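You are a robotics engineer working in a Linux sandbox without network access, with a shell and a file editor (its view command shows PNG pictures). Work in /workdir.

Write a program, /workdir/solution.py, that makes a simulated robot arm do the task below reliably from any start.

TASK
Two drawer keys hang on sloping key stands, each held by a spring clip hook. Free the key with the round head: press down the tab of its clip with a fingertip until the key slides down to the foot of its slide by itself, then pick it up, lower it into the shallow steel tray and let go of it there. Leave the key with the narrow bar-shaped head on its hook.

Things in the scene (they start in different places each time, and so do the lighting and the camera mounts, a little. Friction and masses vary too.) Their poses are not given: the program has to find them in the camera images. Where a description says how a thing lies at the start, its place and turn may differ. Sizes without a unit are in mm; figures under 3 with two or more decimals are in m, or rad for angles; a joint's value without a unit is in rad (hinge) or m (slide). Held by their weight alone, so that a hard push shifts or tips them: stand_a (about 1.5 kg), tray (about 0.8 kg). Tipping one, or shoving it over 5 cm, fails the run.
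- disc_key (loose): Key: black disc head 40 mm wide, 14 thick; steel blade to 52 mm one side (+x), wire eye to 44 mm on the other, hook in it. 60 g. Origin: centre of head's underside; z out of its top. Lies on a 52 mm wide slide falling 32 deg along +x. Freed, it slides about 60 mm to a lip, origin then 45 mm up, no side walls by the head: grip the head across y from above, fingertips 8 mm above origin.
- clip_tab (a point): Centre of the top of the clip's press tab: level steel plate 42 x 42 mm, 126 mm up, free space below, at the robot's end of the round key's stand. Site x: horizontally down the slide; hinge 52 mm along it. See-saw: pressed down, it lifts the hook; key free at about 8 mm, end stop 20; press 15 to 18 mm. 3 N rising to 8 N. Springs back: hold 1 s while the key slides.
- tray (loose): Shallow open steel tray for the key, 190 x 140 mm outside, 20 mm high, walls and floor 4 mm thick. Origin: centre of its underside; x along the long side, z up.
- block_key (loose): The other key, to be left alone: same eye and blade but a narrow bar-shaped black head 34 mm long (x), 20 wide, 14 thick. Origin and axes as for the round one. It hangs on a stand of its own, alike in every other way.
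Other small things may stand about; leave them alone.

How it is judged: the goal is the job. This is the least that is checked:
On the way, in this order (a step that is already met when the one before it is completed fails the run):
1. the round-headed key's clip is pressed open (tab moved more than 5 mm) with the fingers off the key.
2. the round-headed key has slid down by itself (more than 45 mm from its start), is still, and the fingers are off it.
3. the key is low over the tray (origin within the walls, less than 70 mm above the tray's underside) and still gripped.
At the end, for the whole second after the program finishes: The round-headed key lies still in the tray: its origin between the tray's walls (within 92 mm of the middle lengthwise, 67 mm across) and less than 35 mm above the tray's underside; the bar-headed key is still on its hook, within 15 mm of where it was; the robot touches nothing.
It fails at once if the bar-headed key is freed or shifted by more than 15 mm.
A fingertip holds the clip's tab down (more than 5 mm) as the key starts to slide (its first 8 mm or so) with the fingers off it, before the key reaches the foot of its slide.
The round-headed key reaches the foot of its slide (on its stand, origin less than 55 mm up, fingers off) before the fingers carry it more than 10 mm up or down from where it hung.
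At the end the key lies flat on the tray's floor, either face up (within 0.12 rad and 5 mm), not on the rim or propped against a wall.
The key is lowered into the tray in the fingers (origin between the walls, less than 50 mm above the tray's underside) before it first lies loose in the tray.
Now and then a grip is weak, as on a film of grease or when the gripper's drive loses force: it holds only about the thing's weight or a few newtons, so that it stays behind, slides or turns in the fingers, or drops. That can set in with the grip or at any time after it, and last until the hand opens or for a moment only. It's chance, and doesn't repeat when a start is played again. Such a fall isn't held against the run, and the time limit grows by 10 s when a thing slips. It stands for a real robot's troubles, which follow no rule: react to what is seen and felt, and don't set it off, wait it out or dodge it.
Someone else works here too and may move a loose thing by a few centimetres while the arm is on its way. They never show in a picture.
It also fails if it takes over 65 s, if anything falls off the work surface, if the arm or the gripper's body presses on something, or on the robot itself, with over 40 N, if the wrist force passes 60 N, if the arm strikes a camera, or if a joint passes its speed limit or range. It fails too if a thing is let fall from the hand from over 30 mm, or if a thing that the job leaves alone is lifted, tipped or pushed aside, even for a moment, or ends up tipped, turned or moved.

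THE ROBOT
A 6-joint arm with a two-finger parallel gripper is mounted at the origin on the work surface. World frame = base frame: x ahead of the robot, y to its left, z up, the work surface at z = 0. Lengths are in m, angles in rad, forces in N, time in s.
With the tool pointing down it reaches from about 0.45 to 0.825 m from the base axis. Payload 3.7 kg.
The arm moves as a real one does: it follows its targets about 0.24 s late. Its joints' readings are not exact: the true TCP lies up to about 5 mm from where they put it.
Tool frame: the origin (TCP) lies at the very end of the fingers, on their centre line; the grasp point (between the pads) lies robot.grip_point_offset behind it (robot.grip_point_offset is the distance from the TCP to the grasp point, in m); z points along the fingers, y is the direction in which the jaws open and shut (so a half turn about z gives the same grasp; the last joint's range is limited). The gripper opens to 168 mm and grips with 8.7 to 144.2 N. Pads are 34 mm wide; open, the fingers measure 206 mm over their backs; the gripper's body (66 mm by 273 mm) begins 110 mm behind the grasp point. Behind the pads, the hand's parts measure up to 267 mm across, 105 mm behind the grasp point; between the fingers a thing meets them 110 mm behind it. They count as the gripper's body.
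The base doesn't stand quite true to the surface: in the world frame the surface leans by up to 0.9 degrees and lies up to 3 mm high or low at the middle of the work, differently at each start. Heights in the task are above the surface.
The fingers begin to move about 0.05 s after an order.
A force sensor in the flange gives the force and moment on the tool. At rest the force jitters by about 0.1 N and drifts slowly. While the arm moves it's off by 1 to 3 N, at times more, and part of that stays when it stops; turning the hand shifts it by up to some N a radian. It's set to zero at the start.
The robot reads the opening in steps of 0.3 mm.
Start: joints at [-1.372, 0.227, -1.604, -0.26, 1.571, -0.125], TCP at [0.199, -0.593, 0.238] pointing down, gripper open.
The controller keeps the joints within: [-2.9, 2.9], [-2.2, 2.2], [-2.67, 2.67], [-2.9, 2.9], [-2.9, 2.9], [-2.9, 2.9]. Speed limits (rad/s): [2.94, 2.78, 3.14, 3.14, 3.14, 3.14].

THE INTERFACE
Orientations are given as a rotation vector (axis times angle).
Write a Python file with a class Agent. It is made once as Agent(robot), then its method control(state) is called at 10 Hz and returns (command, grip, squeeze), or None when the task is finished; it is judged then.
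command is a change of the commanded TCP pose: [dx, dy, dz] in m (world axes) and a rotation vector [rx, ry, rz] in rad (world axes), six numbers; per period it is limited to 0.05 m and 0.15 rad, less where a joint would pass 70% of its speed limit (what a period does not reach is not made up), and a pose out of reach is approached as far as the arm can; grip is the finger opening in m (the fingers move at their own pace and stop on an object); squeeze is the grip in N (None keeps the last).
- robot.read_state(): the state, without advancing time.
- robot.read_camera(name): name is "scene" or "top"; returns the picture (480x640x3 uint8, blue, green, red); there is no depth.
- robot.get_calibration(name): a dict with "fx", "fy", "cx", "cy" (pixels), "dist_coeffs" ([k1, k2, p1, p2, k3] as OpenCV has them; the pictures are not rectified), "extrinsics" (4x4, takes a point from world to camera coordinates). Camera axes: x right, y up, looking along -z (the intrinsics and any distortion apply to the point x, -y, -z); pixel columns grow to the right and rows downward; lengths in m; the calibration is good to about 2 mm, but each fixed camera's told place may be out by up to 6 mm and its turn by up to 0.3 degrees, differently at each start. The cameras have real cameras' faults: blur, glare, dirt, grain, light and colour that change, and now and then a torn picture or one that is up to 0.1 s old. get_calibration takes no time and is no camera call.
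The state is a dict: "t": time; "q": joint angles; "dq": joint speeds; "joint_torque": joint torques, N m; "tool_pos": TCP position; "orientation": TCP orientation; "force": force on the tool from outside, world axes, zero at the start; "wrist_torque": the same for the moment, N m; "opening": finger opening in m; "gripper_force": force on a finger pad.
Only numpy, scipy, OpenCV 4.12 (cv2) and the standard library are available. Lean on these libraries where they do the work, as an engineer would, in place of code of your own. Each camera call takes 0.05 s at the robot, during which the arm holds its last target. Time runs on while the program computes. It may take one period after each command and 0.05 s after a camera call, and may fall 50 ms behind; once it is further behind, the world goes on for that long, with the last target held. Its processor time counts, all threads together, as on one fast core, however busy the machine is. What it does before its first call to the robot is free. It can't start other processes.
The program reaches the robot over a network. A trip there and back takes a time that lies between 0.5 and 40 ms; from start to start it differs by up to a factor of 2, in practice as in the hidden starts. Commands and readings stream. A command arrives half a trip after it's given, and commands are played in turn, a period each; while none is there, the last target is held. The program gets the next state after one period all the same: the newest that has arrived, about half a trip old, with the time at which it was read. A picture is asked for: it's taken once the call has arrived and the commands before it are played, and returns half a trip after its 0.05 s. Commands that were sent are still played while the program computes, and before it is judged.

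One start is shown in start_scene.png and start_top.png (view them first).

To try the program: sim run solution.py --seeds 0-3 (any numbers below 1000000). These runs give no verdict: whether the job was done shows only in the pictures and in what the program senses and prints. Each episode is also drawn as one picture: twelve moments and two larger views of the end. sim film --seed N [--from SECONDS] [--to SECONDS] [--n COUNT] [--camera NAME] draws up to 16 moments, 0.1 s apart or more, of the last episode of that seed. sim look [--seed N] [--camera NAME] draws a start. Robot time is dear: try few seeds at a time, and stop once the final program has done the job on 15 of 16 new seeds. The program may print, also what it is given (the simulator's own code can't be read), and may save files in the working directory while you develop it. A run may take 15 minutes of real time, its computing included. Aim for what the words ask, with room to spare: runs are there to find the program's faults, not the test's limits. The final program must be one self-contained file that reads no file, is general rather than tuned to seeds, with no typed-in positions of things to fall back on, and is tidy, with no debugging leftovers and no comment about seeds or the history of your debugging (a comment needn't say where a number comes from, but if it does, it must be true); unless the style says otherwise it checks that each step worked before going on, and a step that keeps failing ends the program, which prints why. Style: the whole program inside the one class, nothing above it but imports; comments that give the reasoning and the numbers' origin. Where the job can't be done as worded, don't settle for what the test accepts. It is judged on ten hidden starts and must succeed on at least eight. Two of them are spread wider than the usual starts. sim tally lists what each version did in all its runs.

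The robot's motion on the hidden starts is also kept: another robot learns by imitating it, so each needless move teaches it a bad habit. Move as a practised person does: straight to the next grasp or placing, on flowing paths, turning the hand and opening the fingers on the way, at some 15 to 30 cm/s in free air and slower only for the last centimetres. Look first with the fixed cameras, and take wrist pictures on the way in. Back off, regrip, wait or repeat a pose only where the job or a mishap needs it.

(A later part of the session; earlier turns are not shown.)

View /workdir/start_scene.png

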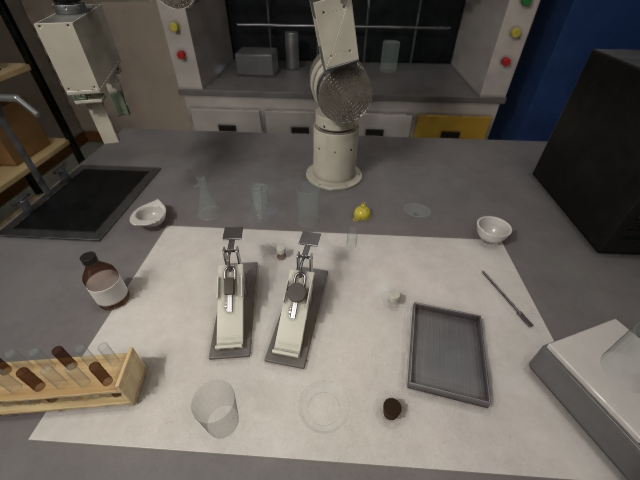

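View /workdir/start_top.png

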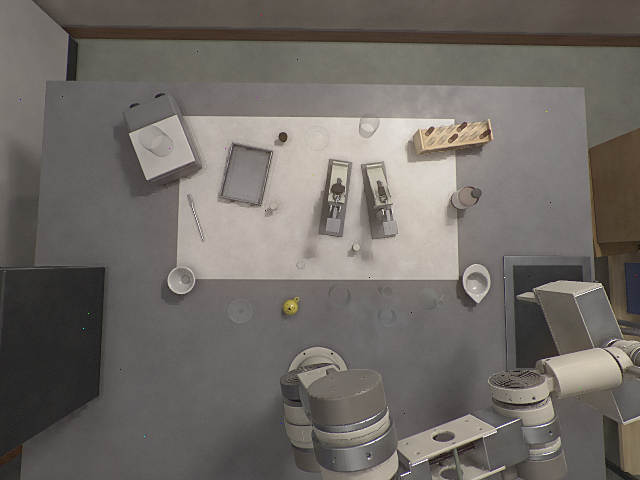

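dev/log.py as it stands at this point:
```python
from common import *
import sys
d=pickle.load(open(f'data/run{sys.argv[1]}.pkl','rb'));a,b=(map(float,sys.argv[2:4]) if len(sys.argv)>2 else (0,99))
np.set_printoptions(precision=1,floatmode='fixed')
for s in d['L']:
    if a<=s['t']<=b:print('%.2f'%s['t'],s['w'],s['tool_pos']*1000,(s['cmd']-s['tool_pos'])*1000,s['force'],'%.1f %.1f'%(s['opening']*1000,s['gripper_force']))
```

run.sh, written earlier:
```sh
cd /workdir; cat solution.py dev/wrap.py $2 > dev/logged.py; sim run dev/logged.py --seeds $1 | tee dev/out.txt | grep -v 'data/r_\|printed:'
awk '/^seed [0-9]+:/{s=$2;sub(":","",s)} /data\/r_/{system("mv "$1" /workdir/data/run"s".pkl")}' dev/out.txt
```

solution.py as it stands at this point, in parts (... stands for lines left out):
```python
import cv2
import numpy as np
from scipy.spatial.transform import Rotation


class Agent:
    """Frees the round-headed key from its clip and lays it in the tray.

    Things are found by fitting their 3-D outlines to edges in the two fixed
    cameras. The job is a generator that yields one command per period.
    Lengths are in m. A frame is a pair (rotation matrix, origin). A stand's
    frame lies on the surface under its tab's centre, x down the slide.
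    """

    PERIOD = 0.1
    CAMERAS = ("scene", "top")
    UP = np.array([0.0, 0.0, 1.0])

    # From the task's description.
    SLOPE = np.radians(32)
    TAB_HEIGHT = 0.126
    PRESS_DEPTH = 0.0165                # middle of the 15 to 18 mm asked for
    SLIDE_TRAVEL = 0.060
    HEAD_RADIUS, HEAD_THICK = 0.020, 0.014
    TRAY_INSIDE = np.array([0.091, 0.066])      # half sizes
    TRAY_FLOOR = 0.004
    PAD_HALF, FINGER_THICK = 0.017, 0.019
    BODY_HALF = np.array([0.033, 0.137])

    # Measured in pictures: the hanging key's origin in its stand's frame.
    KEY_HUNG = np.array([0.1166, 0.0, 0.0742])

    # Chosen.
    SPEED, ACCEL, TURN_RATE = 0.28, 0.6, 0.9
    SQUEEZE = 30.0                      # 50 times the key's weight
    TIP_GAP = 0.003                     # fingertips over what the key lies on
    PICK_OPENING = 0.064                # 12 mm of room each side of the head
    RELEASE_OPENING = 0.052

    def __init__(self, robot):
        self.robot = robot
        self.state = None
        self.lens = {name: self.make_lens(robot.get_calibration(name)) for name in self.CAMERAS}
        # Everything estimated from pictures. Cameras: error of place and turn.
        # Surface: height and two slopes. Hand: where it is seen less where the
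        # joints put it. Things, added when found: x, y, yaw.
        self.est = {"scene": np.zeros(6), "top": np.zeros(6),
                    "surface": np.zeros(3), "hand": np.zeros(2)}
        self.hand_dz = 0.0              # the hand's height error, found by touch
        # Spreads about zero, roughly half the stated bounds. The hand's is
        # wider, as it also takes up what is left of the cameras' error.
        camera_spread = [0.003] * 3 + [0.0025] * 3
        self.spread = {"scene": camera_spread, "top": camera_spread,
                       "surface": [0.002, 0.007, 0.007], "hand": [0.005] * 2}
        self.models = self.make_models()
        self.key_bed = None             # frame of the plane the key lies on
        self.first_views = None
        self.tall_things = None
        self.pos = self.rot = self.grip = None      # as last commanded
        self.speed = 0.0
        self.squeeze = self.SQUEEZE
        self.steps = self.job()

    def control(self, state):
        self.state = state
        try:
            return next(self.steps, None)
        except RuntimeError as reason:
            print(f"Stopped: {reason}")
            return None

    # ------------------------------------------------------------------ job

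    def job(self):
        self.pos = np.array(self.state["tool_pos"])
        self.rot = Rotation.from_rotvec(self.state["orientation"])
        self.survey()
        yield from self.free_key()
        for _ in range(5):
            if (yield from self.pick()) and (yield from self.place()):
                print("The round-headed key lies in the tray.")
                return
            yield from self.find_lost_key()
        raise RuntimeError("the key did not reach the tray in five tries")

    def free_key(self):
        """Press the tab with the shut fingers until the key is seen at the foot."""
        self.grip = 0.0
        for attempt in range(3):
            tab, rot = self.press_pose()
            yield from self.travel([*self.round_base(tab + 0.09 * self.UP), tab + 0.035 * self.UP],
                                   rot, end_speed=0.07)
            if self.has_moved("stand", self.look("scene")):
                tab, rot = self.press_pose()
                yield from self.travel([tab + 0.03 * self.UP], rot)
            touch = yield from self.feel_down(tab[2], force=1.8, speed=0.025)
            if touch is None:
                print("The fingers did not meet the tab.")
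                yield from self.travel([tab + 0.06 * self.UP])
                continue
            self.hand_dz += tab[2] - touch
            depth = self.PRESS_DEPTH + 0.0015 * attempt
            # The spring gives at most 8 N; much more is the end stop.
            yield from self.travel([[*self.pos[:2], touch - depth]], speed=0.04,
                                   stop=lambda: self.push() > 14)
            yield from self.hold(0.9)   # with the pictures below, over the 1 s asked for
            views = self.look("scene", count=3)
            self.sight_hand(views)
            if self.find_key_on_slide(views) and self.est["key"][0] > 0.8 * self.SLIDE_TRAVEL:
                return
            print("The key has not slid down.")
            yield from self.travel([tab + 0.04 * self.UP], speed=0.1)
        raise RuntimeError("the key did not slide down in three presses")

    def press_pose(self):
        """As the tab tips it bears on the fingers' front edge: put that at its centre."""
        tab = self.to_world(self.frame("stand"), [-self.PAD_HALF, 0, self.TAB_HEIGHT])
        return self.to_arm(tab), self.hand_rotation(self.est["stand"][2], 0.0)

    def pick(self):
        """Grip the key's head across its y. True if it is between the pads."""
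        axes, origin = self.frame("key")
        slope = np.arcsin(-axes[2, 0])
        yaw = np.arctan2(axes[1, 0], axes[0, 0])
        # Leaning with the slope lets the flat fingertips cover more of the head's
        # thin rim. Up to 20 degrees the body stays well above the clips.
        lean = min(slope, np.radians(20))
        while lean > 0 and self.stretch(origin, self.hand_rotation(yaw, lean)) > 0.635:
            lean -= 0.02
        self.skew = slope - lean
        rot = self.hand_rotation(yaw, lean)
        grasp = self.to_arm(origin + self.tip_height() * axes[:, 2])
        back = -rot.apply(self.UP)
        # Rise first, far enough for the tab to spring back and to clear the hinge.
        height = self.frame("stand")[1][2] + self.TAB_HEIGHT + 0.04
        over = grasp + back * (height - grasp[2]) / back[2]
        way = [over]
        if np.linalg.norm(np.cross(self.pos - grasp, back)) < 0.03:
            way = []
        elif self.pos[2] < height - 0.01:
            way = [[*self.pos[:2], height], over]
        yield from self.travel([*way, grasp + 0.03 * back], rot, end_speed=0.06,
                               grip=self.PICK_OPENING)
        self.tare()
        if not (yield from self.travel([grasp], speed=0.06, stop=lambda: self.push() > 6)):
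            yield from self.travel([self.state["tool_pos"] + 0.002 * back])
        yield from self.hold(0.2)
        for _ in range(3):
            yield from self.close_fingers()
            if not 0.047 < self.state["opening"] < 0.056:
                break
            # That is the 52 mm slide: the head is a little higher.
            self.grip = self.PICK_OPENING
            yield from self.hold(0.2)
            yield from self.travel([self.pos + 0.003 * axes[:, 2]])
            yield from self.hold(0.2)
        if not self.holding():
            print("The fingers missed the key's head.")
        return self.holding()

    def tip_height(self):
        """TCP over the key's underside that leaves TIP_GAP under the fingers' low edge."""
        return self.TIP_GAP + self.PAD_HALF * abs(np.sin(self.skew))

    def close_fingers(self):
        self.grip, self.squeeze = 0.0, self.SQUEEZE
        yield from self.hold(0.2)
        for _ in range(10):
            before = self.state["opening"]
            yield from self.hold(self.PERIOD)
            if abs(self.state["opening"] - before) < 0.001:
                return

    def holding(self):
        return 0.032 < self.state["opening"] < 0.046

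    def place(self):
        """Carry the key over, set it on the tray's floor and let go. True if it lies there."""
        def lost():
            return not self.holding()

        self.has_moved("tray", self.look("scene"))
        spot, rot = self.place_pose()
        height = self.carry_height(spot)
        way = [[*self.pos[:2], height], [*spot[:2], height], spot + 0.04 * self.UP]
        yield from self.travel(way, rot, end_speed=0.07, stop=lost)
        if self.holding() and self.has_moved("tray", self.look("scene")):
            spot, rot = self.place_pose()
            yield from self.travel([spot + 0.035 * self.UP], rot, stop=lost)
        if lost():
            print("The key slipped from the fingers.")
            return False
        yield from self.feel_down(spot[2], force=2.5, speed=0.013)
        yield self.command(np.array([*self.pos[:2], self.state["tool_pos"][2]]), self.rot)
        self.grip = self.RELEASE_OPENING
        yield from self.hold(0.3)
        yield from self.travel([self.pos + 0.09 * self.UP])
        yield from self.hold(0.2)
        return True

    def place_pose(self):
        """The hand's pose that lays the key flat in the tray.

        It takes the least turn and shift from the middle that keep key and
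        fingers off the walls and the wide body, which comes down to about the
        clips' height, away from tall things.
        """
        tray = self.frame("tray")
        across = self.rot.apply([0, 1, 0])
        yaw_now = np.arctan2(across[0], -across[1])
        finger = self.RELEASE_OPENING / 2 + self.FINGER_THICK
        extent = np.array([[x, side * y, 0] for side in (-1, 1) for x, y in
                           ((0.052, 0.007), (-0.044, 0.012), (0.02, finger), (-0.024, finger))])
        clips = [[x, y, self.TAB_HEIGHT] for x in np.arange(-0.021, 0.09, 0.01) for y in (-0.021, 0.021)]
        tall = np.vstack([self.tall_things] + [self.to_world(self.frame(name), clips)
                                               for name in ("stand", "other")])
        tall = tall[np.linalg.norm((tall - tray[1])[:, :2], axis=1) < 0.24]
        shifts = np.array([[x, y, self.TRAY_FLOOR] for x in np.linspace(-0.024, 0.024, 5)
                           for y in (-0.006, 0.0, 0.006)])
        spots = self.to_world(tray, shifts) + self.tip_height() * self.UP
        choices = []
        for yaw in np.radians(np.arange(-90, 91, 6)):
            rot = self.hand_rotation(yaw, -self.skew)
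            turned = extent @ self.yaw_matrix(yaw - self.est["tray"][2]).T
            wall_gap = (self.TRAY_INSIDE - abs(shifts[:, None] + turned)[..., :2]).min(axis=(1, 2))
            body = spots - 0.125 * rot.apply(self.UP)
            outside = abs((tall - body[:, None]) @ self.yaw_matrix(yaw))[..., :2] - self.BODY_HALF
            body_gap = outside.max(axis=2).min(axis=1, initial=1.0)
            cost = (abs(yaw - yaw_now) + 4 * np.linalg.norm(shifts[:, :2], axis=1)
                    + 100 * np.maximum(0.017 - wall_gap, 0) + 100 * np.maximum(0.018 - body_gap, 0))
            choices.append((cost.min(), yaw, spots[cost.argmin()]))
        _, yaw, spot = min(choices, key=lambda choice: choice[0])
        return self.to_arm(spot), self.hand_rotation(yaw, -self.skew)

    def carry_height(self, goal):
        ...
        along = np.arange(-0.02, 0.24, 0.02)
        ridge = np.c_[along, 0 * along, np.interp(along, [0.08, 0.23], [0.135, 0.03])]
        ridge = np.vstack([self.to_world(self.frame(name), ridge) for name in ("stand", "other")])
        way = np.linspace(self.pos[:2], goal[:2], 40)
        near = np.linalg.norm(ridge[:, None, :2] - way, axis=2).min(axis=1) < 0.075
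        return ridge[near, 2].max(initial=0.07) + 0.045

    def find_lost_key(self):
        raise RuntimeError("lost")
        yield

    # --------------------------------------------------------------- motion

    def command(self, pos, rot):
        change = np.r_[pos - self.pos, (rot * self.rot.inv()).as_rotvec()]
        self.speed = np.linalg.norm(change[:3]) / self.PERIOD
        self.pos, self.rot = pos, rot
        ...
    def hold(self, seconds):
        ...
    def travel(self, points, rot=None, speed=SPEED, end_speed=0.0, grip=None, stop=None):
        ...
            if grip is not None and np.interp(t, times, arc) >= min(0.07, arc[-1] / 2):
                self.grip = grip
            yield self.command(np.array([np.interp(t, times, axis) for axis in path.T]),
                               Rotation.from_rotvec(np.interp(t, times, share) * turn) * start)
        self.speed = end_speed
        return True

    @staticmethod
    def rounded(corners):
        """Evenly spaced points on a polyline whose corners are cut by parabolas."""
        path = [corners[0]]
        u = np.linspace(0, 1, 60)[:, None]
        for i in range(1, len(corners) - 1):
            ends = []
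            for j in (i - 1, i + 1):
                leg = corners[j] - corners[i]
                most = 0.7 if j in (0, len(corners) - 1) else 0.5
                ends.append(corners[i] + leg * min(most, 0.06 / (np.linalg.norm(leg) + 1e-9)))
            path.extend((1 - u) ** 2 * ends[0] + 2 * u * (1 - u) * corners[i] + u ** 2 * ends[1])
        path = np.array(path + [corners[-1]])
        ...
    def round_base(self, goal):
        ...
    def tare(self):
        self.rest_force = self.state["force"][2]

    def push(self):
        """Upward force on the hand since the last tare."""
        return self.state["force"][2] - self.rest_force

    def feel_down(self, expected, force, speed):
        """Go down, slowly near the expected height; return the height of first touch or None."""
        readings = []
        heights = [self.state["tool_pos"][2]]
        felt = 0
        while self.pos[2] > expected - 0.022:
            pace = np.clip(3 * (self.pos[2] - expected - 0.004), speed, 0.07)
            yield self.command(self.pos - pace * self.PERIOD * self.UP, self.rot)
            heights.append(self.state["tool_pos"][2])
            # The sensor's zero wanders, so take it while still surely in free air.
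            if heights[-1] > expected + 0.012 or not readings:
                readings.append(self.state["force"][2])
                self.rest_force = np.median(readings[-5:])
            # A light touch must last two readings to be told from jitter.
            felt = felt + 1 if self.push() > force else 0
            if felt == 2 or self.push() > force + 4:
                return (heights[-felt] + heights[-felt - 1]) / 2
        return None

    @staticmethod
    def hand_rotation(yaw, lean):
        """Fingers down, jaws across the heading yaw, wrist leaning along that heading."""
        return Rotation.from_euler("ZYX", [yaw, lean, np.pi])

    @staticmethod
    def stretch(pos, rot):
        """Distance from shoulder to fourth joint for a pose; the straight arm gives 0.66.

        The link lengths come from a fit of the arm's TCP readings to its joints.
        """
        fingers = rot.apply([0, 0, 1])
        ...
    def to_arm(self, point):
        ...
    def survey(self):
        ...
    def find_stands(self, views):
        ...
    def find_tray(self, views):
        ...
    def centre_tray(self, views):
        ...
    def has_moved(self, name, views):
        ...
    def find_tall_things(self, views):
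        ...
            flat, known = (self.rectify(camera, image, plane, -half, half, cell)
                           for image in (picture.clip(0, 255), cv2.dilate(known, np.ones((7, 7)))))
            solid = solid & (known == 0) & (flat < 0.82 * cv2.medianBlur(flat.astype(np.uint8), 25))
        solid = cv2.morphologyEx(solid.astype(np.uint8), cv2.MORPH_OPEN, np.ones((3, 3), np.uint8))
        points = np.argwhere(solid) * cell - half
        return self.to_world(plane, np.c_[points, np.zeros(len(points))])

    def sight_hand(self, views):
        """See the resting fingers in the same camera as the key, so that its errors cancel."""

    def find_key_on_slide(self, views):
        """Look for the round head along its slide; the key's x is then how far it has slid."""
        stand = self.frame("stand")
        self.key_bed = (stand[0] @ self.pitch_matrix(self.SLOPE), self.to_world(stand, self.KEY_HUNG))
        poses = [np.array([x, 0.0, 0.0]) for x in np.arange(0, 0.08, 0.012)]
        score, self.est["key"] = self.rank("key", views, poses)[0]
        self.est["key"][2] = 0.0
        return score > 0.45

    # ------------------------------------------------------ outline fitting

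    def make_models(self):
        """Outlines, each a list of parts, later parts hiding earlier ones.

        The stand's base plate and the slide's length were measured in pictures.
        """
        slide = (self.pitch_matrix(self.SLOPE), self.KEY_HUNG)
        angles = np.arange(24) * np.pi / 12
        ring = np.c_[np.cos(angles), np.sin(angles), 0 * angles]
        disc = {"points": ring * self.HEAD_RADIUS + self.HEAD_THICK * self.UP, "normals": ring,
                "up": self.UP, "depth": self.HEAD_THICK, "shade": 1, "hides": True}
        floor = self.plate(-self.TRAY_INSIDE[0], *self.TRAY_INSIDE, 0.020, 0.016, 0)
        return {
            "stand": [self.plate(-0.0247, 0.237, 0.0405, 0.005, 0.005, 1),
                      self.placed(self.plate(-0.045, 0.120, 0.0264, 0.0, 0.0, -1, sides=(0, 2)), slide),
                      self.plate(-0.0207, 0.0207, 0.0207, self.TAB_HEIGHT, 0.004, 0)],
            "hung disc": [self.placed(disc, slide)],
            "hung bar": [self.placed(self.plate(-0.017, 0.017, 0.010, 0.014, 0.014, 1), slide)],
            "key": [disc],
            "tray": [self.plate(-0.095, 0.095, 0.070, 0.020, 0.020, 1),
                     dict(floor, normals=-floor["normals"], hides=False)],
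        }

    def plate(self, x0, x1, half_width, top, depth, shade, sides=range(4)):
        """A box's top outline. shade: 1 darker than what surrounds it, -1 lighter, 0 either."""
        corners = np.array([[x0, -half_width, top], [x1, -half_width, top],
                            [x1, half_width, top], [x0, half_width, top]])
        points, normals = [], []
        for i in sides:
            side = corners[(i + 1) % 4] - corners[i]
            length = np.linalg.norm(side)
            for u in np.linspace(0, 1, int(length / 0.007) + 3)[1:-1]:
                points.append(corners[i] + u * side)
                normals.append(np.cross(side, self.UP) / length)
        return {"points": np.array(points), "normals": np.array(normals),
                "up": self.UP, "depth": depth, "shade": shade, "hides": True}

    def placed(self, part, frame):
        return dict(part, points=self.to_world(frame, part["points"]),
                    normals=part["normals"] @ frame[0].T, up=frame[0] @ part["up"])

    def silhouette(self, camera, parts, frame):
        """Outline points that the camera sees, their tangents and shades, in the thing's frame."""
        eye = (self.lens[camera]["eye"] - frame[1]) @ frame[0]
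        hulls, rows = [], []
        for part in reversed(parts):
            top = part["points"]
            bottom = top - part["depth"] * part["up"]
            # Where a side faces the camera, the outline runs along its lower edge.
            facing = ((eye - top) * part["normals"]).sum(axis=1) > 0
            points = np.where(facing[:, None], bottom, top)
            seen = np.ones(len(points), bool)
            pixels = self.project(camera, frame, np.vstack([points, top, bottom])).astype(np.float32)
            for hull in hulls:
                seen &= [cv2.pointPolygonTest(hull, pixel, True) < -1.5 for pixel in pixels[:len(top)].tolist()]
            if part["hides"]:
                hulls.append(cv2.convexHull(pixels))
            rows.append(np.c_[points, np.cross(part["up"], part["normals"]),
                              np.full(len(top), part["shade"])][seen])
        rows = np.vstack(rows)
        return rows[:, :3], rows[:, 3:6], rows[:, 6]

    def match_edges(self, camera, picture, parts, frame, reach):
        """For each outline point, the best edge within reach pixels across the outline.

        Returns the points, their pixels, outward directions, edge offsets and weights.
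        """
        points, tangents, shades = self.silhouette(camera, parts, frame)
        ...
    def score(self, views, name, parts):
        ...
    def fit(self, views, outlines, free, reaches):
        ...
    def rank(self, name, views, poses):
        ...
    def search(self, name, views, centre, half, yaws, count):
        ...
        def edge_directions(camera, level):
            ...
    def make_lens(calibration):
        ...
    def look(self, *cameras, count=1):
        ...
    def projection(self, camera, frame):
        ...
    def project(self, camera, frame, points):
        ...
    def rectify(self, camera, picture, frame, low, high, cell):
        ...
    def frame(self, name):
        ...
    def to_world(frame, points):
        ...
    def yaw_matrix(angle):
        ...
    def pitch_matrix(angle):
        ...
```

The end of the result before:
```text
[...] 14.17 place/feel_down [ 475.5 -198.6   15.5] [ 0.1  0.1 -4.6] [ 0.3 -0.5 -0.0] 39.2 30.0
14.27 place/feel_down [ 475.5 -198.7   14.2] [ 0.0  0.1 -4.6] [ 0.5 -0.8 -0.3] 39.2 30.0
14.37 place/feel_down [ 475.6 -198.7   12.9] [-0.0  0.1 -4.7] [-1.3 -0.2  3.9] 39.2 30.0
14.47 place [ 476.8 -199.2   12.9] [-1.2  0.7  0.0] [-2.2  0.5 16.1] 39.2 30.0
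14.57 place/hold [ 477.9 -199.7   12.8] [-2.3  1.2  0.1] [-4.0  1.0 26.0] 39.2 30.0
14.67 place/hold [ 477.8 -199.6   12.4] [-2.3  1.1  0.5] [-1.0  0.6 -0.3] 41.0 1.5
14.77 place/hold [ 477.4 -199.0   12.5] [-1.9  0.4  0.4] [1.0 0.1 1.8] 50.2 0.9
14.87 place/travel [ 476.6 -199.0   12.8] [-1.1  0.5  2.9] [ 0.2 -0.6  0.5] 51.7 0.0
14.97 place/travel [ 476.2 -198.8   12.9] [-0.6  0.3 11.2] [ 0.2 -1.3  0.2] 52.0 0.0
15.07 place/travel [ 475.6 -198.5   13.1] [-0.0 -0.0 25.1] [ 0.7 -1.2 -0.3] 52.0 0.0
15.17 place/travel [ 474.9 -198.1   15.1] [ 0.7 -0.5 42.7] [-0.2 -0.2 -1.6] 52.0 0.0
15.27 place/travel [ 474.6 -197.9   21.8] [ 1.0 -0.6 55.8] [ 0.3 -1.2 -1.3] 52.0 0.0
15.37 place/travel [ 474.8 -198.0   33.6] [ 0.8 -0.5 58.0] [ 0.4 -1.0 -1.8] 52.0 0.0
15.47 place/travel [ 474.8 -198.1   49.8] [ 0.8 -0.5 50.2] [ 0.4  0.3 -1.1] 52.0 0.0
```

```bash
cd /workdir; python3 dev/log.py 9 13.3 15.5; python3 - <<'E'
s=open('solution.py').read()
def sub(a,b,new):
    global s
    i=s.index(a);j=s.index(b,i);s=s[:i]+new+s[j:]
def rep(a,b):
    global s
    assert s.count(a)==1,a
    s=s.replace(a,b)
sub('    def job(self)','    def press_pose','''    def job(self):
        self.pos = np.array(self.state["tool_pos"])
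        self.rot = Rotation.from_rotvec(self.state["orientation"])
        self.start_pos = self.pos
        self.survey()
        yield from self.free_key()
        for attempt in range(5):
            if (yield from self.pick(careful=attempt > 0)):
                yield from self.place()
            yield from self.locate_key()
            if self.lowered and self.key_in_tray():
                print("The round-headed key lies in the tray.")
                return
            yield from self.make_room()
        raise RuntimeError("the key did not reach the tray in five tries")

    def free_key(self):
        """Press the tab with the shut fingers until the key is seen at the foot."""
        self.grip = 0.0
        for _ in range(3):
            tab, rot = self.press_pose()
            if np.linalg.norm(self.pos - tab) > 0.1:
                yield from self.travel([*self.round_base(tab + 0.09 * self.UP), tab + 0.035 * self.UP],
                                       rot, end_speed=0.07)
            if self.has_moved("stand", self.look("scene")):
                tab, rot = self.press_pose()
                yield from self.travel([tab + 0.03 * self.UP], rot)
            # Under load the arm stops about 1 mm short of its target.
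            touch = yield from self.feel_down(tab[2], force=1.8, speed=0.025, depth=self.PRESS_DEPTH + 0.001)
            if touch is not None:
                yield from self.hold(0.9)       # with the pictures, over the 1 s asked for
                views = self.look("scene", count=3)
                self.has_moved("stand", views)
                if self.find_key_on_slide(views) and self.est["key"][0] > 0.8 * self.SLIDE_TRAVEL:
                    self.hand_dz = tab[2] - touch
                    self.sight_hand(views)
                    self.has_moved("tray", views)
                    return
            print("The fingers did not meet the tab." if touch is None else "The key has not slid down.")
            yield from self.travel([tab + 0.035 * self.UP], speed=0.1)
            yield from self.hold(self.LAG)
        raise RuntimeError("the key did not slide down in three presses")

''')
sub('    def pick(self)','    def close_fingers','''    def pick(self, careful):
        """Grip the key's head across its y. True if it is between the pads."""
        axes, origin = self.frame("key")
        slope = np.arcsin(-axes[2, 0])
        yaw = np.arctan2(axes[1, 0], axes[0, 0])
        # Leaning with the slope lets the flat fingertips cover more of the head's
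        # thin rim. Up to 20 degrees the body stays well above the clips.
        lean = min(slope, np.radians(20))
        while lean > -0.3 and self.stretch(origin, self.hand_rotation(yaw, lean)) > 0.6:
            lean -= 0.02
        self.skew = slope - lean
        rot = self.hand_rotation(yaw, lean)
        grasp = self.to_arm(origin + self.tip_height() * axes[:, 2])
        back = -rot.apply(self.UP)
        # Come in along the fingers, from high enough to clear the clips.
        height = self.frame("stand")[1][2] + self.TAB_HEIGHT + 0.04
        over = grasp + 0.06 * back
        over[2] = height
        if self.stretch(over, rot) > 0.655:
            raise RuntimeError("the key is out of reach")
        way = [over]
        if np.linalg.norm((self.pos - grasp)[:2]) < 0.04:
            way = []
            self.grip = self.PICK_OPENING
        elif self.pos[2] < height - 0.01:
            way = [[*self.pos[:2], height], over]
        # After a mishap the key may lie askew: creep, so that a touch stays light.
        speed = self.CREEP if careful else 0.06
        yield from self.travel([*way, grasp + 0.04 * back, grasp + 0.022 * back], rot,
                               end_speed=speed, grip=self.PICK_OPENING)
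        self.rest_force = self.state["force"][2]
        if not (yield from self.travel([grasp], speed=speed, stop=lambda: self.push() > 6)):
            yield from self.ease_off()
        yield from self.hold(0.2)
        for _ in range(3):
            yield from self.close_fingers()
            if not 0.047 < self.state["opening"] < 0.056:
                break
            print("The fingers closed on the 52 mm slide; the head is a little higher.")
            self.grip = self.PICK_OPENING
            yield from self.hold(0.2)
            yield from self.travel([self.pos + 0.003 * axes[:, 2]])
            yield from self.hold(0.2)
        if self.holding():
            return True
        print("The fingers missed the key's head.")
        if self.state["opening"] < 0.005:
            self.hand_dz += 0.003       # they shut above it
        self.grip = max(self.PICK_OPENING, self.state["opening"] + 0.01)
        yield from self.hold(0.3)
        return False

    def tip_height(self):
        """TCP over the key's underside: TIP_GAP under the fingers' low edge, and mid-rim at least."""
        return max(self.TIP_GAP + self.PAD_HALF * abs(np.sin(self.skew)), 0.006)

''')
sub('    def place(self)','    def place_pose','''    def place(self):
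        """Carry the key over, set it on the tray's floor and let go."""
        def lost():
            if self.holding() and np.linalg.norm(self.state["tool_pos"] - spot) < 0.025:
                self.lowered = True
            return not self.holding()

        spot, rot = self.place_pose()
        height = self.carry_height(spot)
        way = [[*self.pos[:2], height], [*spot[:2], height], spot + 0.04 * self.UP]
        yield from self.travel(way, rot, end_speed=0.07, stop=lost)
        touch = None
        for _ in range(3):
            if lost():
                print("The key slipped from the fingers.")
                break
            if self.has_moved("tray", self.look("scene")):
                spot, rot = self.place_pose()
                way = [] if touch is None else [[*self.pos[:2], spot[2] + 0.04]]
                yield from self.travel([*way, spot + 0.035 * self.UP], rot, stop=lost)
            elif touch is not None:
                print("The key has turned in the fingers; easing it flat against the floor.")
                self.squeeze = 9.0      # about the gripper's least
                yield from self.travel([spot], speed=self.CREEP, stop=lambda: lost() or self.push() > 15)
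                yield from self.ease_off()
                break
            touch = yield from self.feel_down(spot[2], force=2.5, speed=self.CREEP, stop=lost)
            if touch is not None:
                yield from self.ease_off()
                # Much higher is the rim, or the end of a key that hangs askew.
                if touch < spot[2] + 0.009:
                    break
            elif not lost():
                raise RuntimeError("the tray's floor was not where it was seen")
        self.grip = self.RELEASE_OPENING
        if self.state["opening"] > 0.002:
            yield from self.hold(0.2)

''')
sub('    def find_lost_key','    # ------------------------------------------------------------' ,'''    def locate_key(self):
        """Lift the empty hand clear and see where the key lies."""
        # It can only have fallen somewhere between where it lay and here.
        trail = np.linspace(self.frame("key")[1][:2], self.pos[:2], 20)
        over_slide = self.key_on_slide and np.linalg.norm(trail[-1] - trail[0]) < 0.08
        height = 0.12 if over_slide else 0.10
        if self.pos[2] < height - 0.005:
            yield from self.travel([[*self.pos[:2], height]])
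        yield from self.hold(0.2 if self.lowered else 0.6)      # a fallen key must come to rest
        views = self.look("scene", count=3)
        if not self.lowered:
            self.has_moved("tray", views)
            self.has_moved("stand", views)
        if self.find_key_on_slide(views) or self.find_loose_key(views, trail):
            return
        print("The key is not in sight; moving the arm out of both cameras' way.")
        yield from self.travel([[*self.pos[:2], self.start_pos[2]]]
                               + [[*point[:2], self.start_pos[2]] for point in self.round_base(self.start_pos)],
                               self.hand_rotation(self.hand_yaw() / 2 - 0.3, 0.0))
        yield from self.hold(self.LAG)
        views = self.look(*self.CAMERAS, count=3)
        self.has_moved("tray", views)
        if not (self.find_key_on_slide(views) or self.find_loose_key(views, trail)):
            raise RuntimeError("the key is nowhere to be seen")

    def key_in_tray(self):
        """Head, blade and eye all between the walls, so that none can rest on the rim."""
        tray = self.frame("tray")
        ends = self.to_world(self.frame("key"), [[0.046, 0, 0], [-0.046, 0, 0], [0, 0.016, 0], [0, -0.016, 0]])
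        return (abs((ends - tray[1]) @ tray[0])[:, :2] < self.TRAY_INSIDE).all()

    def make_room(self):
        """If a fallen key lies too near a wall or a stand for the fingers, draw it clear."""
        if self.key_on_slide:
            return
        parts = [("tray", part) for part in self.models["tray"]]
        parts += [(name, part) for name in ("stand", "other") for part in self.models["stand"]]
        obstacles = np.vstack([self.to_world(self.frame(name), part["points"]) for name, part in parts])
        open_hand = np.array([self.PAD_HALF, self.PICK_OPENING / 2 + self.FINGER_THICK])

        def room(shift, half):
            axes, origin = self.frame("key")
            return (abs((obstacles - origin - shift) @ axes)[:, :2] - half).max(axis=1).min()

        for _ in range(2):
            if room(0, open_hand) > 0.003:
                return
            print("There is no room for the fingers beside the key; drawing it clear.")
            shift = max((self.yaw_matrix(angle)[:, 0] * 0.04 for angle in np.arange(16) * np.pi / 8),
                        key=lambda shift: min(room(shift, open_hand), room(shift, [0.05, 0.012])))
            axes, origin = self.frame("key")
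            head = self.to_arm(origin + self.HEAD_THICK * self.UP + 0.2 * shift)
            height = max(self.pos[2], self.carry_height(head))
            self.grip = 0.0
            yield from self.travel([[*self.pos[:2], height], [*head[:2], height], head + 0.035 * self.UP],
                                   self.hand_rotation(self.est["key"][2], 0.0), end_speed=0.07)
            touch = yield from self.feel_down(head[2], force=2.5, speed=self.CREEP)
            if touch is None or touch > head[2] + 0.02:
                yield from self.ease_off()
            else:
                yield self.command(np.array([*self.pos[:2], touch - 0.0015]), self.rot)
                yield from self.travel([self.pos + shift], speed=0.04, stop=lambda: self.push() > 30)
            yield from self.locate_key()

''')
sub('    def tare','    def push','')
sub('    def feel_down','    @staticmethod\n    def hand_rotation','''    def feel_down(self, expected, force, speed, depth=0.0, stop=None):
        """Go down, slowly near the expected height, to a touch and then depth further.

        Returns the height of the touch, or None. A force that doesn't last
        while pressing on was jitter, and the search goes on.
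        """
        readings, touch = [], None
        while stop is None or not stop():
            height = self.state["tool_pos"][2]
            left = self.pos[2] - (expected - 0.022 if touch is None else touch - depth)
            if left < 1e-6:
                break
            pace = np.clip(3 * (self.pos[2] - expected - 0.004), speed, 0.07)
            yield self.command(self.pos - min(pace * self.PERIOD, left) * self.UP, self.rot)
            # The sensor's zero wanders, so take it just before the touch is due.
            early = self.state["tool_pos"][2] > expected + 0.012
            if not readings or early and touch is None:
                readings.append(self.state["force"][2])
                self.rest_force = np.median(readings[-5:])
            if self.push() < (5 if early else force):   # braking alone gives 2 to 3 N
                touch = None
            elif touch is None:
                touch = (height + self.state["tool_pos"][2]) / 2
            if self.push() > 14:        # the clip's spring gives at most 8 N: this is solid
                break
        return touch

    def ease_off(self):
        """The target runs ahead of the arm: take it back before the force builds up."""
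        yield self.command(np.array([*self.pos[:2], self.state["tool_pos"][2] + 0.001]), self.rot)
        self.speed = 0.0

    def hand_yaw(self):
        across = self.rot.apply([0, 1, 0])
        return np.arctan2(across[0], -across[1])

''')
rep('''        across = self.rot.apply([0, 1, 0])
        yaw_now = np.arctan2(across[0], -across[1])
''','''        yaw_now = self.hand_yaw()
''')
sub('    def sight_hand','    # ------------------------------------------------------ outline','''    def sight_hand(self, views):
        """See the resting fingers in the same camera as the key, so that its errors cancel.

        One camera can't tell distance, but the touch on the tab has fixed the height.
        """
        if self.fit(views, {"hand": self.models["hand"]}, ["hand"], (4, 3, 2, 2)) < 0.5:
            self.est["hand"] = np.zeros(2)

    def find_key_on_slide(self, views):
        """Look for the round head along its slide; the key's x is then how far it has slid."""
        stand = self.frame("stand")
        self.key_bed = (stand[0] @ self.pitch_matrix(self.SLOPE), self.to_world(stand, self.KEY_HUNG))
        poses = [np.array([x, 0.0, 0.0]) for x in np.arange(0, 0.08, 0.012)]
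        score, (x, y, _) = self.rank("key", views, poses)[0]
        self.est["key"] = np.array([x, y, 0.0])
        self.key_on_slide = score > 0.45 and abs(y) < 0.018 and self.head_darkness(views) > 0.12
        return self.key_on_slide

    def find_loose_key(self, views, trail):
        """Look near the trail for a dark disc that wasn't there at first, on the bench or in the tray."""
        cell, low, high = 0.004, trail.min(axis=0) - 0.2, trail.max(axis=0) + 0.2
        surface, tray = self.frame("surface"), self.frame("tray")
        plane = (surface[0], surface[1] + 0.01 * self.UP)       # about the head's middle
        found = []
        for camera, picture in views.items():
            now, first = (np.log(self.rectify(camera, image, plane, low, high, cell) + 12)
                          for image in (picture, self.first_views[camera]))
            spots = np.minimum(*(cv2.GaussianBlur(image, (0, 0), 6) - cv2.GaussianBlur(image, (0, 0), 3)
                                 for image in (now, now - first)))
            for _ in range(8):
                i, j = np.unravel_index(spots.argmax(), spots.shape)
                if spots[i, j] < 0.03:
                    break
                cv2.circle(spots, (int(j), int(i)), 7, -1, -1)
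                pose = np.array([low[0] + i * cell, low[1] + j * cell, 0.0])
                inside = (abs((pose - tray[1]) @ tray[0])[:2] < self.TRAY_INSIDE).all()
                self.key_bed = (surface[0], surface[1] + inside * self.TRAY_FLOOR * self.UP)
                view = {camera: picture}
                score, self.est["key"] = self.rank("key", view, [pose])[0]
                if score > 0.45 and self.head_darkness(view) > 0.12:
                    found.append((self.score(views, "key", self.models["key"]) + self.head_darkness(views),
                                  self.est["key"], self.key_bed))
        if not found:
            return False
        _, self.est["key"], self.key_bed = max(found, key=lambda entry: entry[0])
        self.est["key"][2] = self.key_heading(views)
        return True

    def key_rings(self, camera, picture, radii, height):
        """Log brightness on circles round the key: a row per radius, a column per 5 degrees."""
        angles = np.radians(np.arange(-90, 270, 5))
        points = [[r * np.cos(a), r * np.sin(a), height] for r in radii for a in angles]
        pixels = self.project(camera, (self.key_bed[0], self.frame("key")[1]), np.array(points))
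        pixels = pixels.reshape(len(radii), -1, 2).astype(np.float32)
        return np.log(cv2.remap(picture, pixels, None, cv2.INTER_LINEAR) + 12)

    def head_darkness(self, views):
        """By how much, in log brightness, nearly all of the head is darker than its surroundings."""
        rings = [self.key_rings(camera, picture, (0.005, 0.01, 0.015, 0.024), self.HEAD_THICK)
                 for camera, picture in views.items()]
        return np.mean([np.percentile(ring[-1], 60) - np.percentile(ring[:-1], 90) for ring in rings])

    def key_heading(self, views):
        """The line of blade and eye: new detail on both sides of the head, beyond its shadow."""
        detail = 0
        radii = np.arange(0.032, 0.047, 0.002)
        for camera, picture in views.items():
            # Glints and dark steel both stand out from a median; a shadow's edge does not.
            now, first = (self.key_rings(camera, image, radii, 0.007)
                          for image in (picture, self.first_views[camera]))
            fine = [abs(rings - median_filter(rings, size=(1, 15), mode="wrap")) for rings in (now, now - first)]
            detail = detail + np.minimum(*fine).clip(max=0.3).mean(axis=0)
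        detail = gaussian_filter1d(detail, 2, mode="wrap")
        return np.radians(-90 + 5 * np.argmax(detail[:36] * detail[36:]))

''')
rep('from scipy.spatial','from scipy.ndimage import gaussian_filter1d, median_filter\nfrom scipy.spatial')
rep('''            "key": [disc],
''','''            "key": [disc],
            # The shut hand's front: the dark pads' sides, and the dark guide blocks' top and bottom.
            "hand": [self.dark_edge(*np.array(edge) * [1, side, 1]) for side in (-1, 1) for edge in (
                ([0.017, 0.0085, -0.060], [0.017, 0.0085, -0.006], [0, 1, 0]),
                ([0.030, 0.016, -0.1183], [0.030, 0.045, -0.1183], [0, 0, 1]),
                ([0.033, 0.016, -0.1293], [0.033, 0.045, -0.1293], [0, 0, -1]))],
''')
rep("The stand's base plate and the slide's length were measured in pictures.","Sizes that the task doesn't give were measured in pictures.")
rep('''    def placed(''','''    @staticmethod
    def dark_edge(start, end, toward_light):
        """One straight edge on a face that looks along x."""
        return {"points": np.linspace(start, end, 10), "normals": np.tile(toward_light, (10, 1)),
                "up": np.array([1.0, 0.0, 0.0]), "depth": 0.0, "shade": 1, "hides": False}

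    def placed(''')
rep('''    PERIOD = 0.1
''','''    PERIOD = 0.1
    LAG = 0.3                           # the arm's 0.24 s, in whole periods
''')
rep('''    SQUEEZE = 30.0 ''','''    CREEP = 0.012                       # the late, stiff arm meets solids at this with about 20 N
    SQUEEZE = 30.0 ''')
rep('TIP_GAP = 0.003 ','TIP_GAP = 0.0025')
rep('''        self.first_views = None
''','''        self.key_on_slide = True
        self.lowered = False            # the key has been down in the tray in the fingers
        self.skew = 0.0                 # angle between the fingers and the gripped key's z
        self.rest_force = 0.0
        self.start_pos = None
        self.first_views = None
''')
open('solution.py','w').write(s)
E
cat >> dev/wrap.py <<'E'
    def head_darkness(s,v):
        d=Base.head_darkness(s,v);s.note=getattr(s,'note',[])+[(round(float(s.score(v,'key',s.models['key'])),2),round(float(d),2))];return d
    def find_loose_key(s,v,t):
        s.note=[];r=Base.find_loose_key(s,v,t);print(' loose',r,round(s.state['t'],1),sorted(set(s.note))[::-1],np.round(s.est['key'],3),'hand',np.round(s.pos,3),round(s.hand_yaw(),2));return r
    def find_key_on_slide(s,v):
        s.note=[];r=Base.find_key_on_slide(s,v)
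        if s.note:print(' slide',r,s.note,np.round(s.est['key'],4))
        return r
    def feel_down(s,e,**k):
        t=yield from Base.feel_down(s,e,**k);print(' touch',t and round(1000*(t-e),1));return t
E
bash dev/run.sh 4-7
```

```text
13.32 place/travel [528.7 -99.8 181.8] [ -3.5 -97.2  -2.6] [-1.2  1.9 -0.4] 38.9 30.0
13.42 place/travel [ 528.5 -127.9  182.5] [ -3.7 -97.1  -3.3] [-1.9  2.9 -0.5] 38.9 30.0
13.52 place/travel [ 528.2 -155.9  182.7] [ -3.6 -94.9  -6.9] [-0.7  2.8 -0.4] 38.9 30.0
13.62 place/travel [ 527.2 -183.6  181.7] [ -2.7 -85.5 -16.0] [-1.4  2.9 -1.4] 38.9 30.0
13.72 place/travel [ 526.7 -211.2  180.9] [ -2.3 -69.4 -31.8] [-0.9  1.6  0.3] 38.9 30.0
13.82 place/travel [ 526.6 -236.9  178.0] [ -2.2 -48.7 -53.4] [-1.7  1.9  0.3] 38.9 30.0
13.92 place/travel [ 526.3 -257.7  170.1] [ -2.0 -28.0 -72.7] [-1.1 -0.2  1.0] 38.9 30.0
14.02 place/travel [ 526.7 -272.8  156.7] [ -2.4 -12.9 -81.2] [-2.1  0.8  1.7] 38.9 30.0
14.12 place/travel [ 527.3 -281.7  136.9] [ -3.0  -4.0 -77.3] [-1.2  2.0  1.3] 38.9 30.0
14.22 place/travel [ 527.0 -285.1  112.5] [ -2.6  -0.6 -63.1] [-1.9  1.3 -0.3] 38.9 30.0
14.32 place/travel [ 526.3 -285.9   89.4] [ -7.8  -3.3 -41.6] [-1.2  2.5 -1.5] 38.9 30.0
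14.68 place/travel [ 525.3 -286.1   53.3] [-13.7  -7.1  -7.3] [-1.1  2.0 -0.5] 38.9 30.0
14.78 place/travel [ 524.5 -287.2   53.0] [-17.2  -8.5  -8.1] [-0.4  2.9  0.0] 38.9 30.0
14.88 place/travel [ 520.4 -289.4   51.1] [-14.5  -7.1  -6.6] [-0.4  2.8 -0.1] 38.9 30.0
14.98 place/feel_down [ 514.6 -292.5   48.6] [ -8.7  -3.9 -11.1] [-1.0  2.5 -0.7] 38.9 30.0
15.08 place/feel_down [ 510.1 -295.2   46.8] [ -4.2  -1.3 -16.3] [-1.5  3.1 -1.5] 38.9 30.0
15.18 place/feel_down [ 508.2 -297.0   45.3] [ -2.3   0.5 -19.9] [-0.9  1.9  0.8] 38.9 30.0
15.28 place/feel_down [ 507.4 -297.3   40.7] [ -1.5   0.8 -18.9] [-0.6  2.2 -0.3] 38.9 30.0
15.38 place/feel_down [ 506.4 -296.7   33.5] [ -0.5   0.2 -14.3] [-1.5  1.9 -1.3] 38.9 30.0
15.48 place/feel_down [ 505.7 -296.2   27.4] [ 0.1 -0.3 -9.8] [-1.2  1.7 -0.6] 38.9 30.0
seed 4: ran (16.88 s, 0.43 s of it while the program computed)
  peaks (forces smoothed over 0.04 s; joint_speed as a share of its limit): {'wrist_N': 14.13, 'joint_speed': 0.65}
     touch 6.2
     slide True [(0.74, 0.69)] [0.0638 0.0007 0.    ]
     touch -5.1
     loose True 15.3 [(0.63, 0.45)] [ 0.63   0.243 -0.087] hand [0.634 0.246 0.1  ] -0.21
    The round-headed key lies in the tray.
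    hand [-7.5 -0.9 -6.2] key [ 0.6304  0.2434 -0.0873] skew 0.28
seed 5: ran (17.82 s, 0.42 s of it while the program computed)
  peaks (forces smoothed over 0.04 s; joint_speed as a share of its limit): {'wrist_N': 9.84, 'joint_speed': 0.49}
     touch 2.9
     slide True [(0.73, 0.95)] [0.0639 0.0011 0.    ]
     touch -1.3
     loose True 16.3 [(0.62, 0.48), (0.47, 0.04), (0.45, 0.1)] [ 0.626 -0.061 -0.087] hand [ 0.626 -0.064  0.1  ] -0.0
    The round-headed key lies in the tray.
    hand [-0.2 -3.  -2.9] key [ 0.6257 -0.0609 -0.0873] skew 0.21
seed 6: ran (21.38 s, 0.42 s of it while the program computed)
  peaks (forces smoothed over 0.04 s; joint_speed as a share of its limit): {'wrist_N': 9.88, 'joint_speed': 0.58}
     touch 3.2
     slide True [(0.88, 0.92)] [0.0631 0.0005 0.    ]
     touch -1.3
     loose False 15.5 [] [0.62  0.187 0.   ] hand [ 0.684 -0.091  0.1  ] -0.31
    The key is not in sight; moving the arm out of both cameras' way.
     loose True 19.6 [(0.84, 0.57), (0.74, 0.48), (0.72, 0.46), (0.63, 0.38), (0.55, 0.15), (0.37, 0.09)] [ 0.683 -0.092 -0.262] hand [ 0.199 -0.592  0.238] -0.46
    The round-headed key lies in the tray.
    hand [-1.3 -2.8 -3.2] key [ 0.6831 -0.0921 -0.2618] skew 0.33
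seed 7: ran (17.65 s, 0.35 s of it while the program computed)
  peaks (forces smoothed over 0.04 s; joint_speed as a share of its limit): {'wrist_N': 18.1, 'joint_speed': 0.52}
     touch 3.3
     slide True [(0.89, 0.7)] [0.0633 0.0016 0.    ]
     touch 0.5
     loose True 16.1 [(0.45, 0.31)] [ 0.535 -0.343  0.175] hand [ 0.544 -0.347  0.1  ] 0.1
    The round-headed key lies in the tray.
    hand [-3.3 -2.  -3.3] key [ 0.5349 -0.3433  0.1745] skew 0.2
seed 4 drawn, picture: /workdir/pics/film_24_4.png
seed 5 drawn, picture: /workdir/pics/film_24_5.png
seed 6 drawn, picture: /workdir/pics/film_24_6.png
seed 7 drawn, picture: /workdir/pics/film_24_7.png
4 run
```

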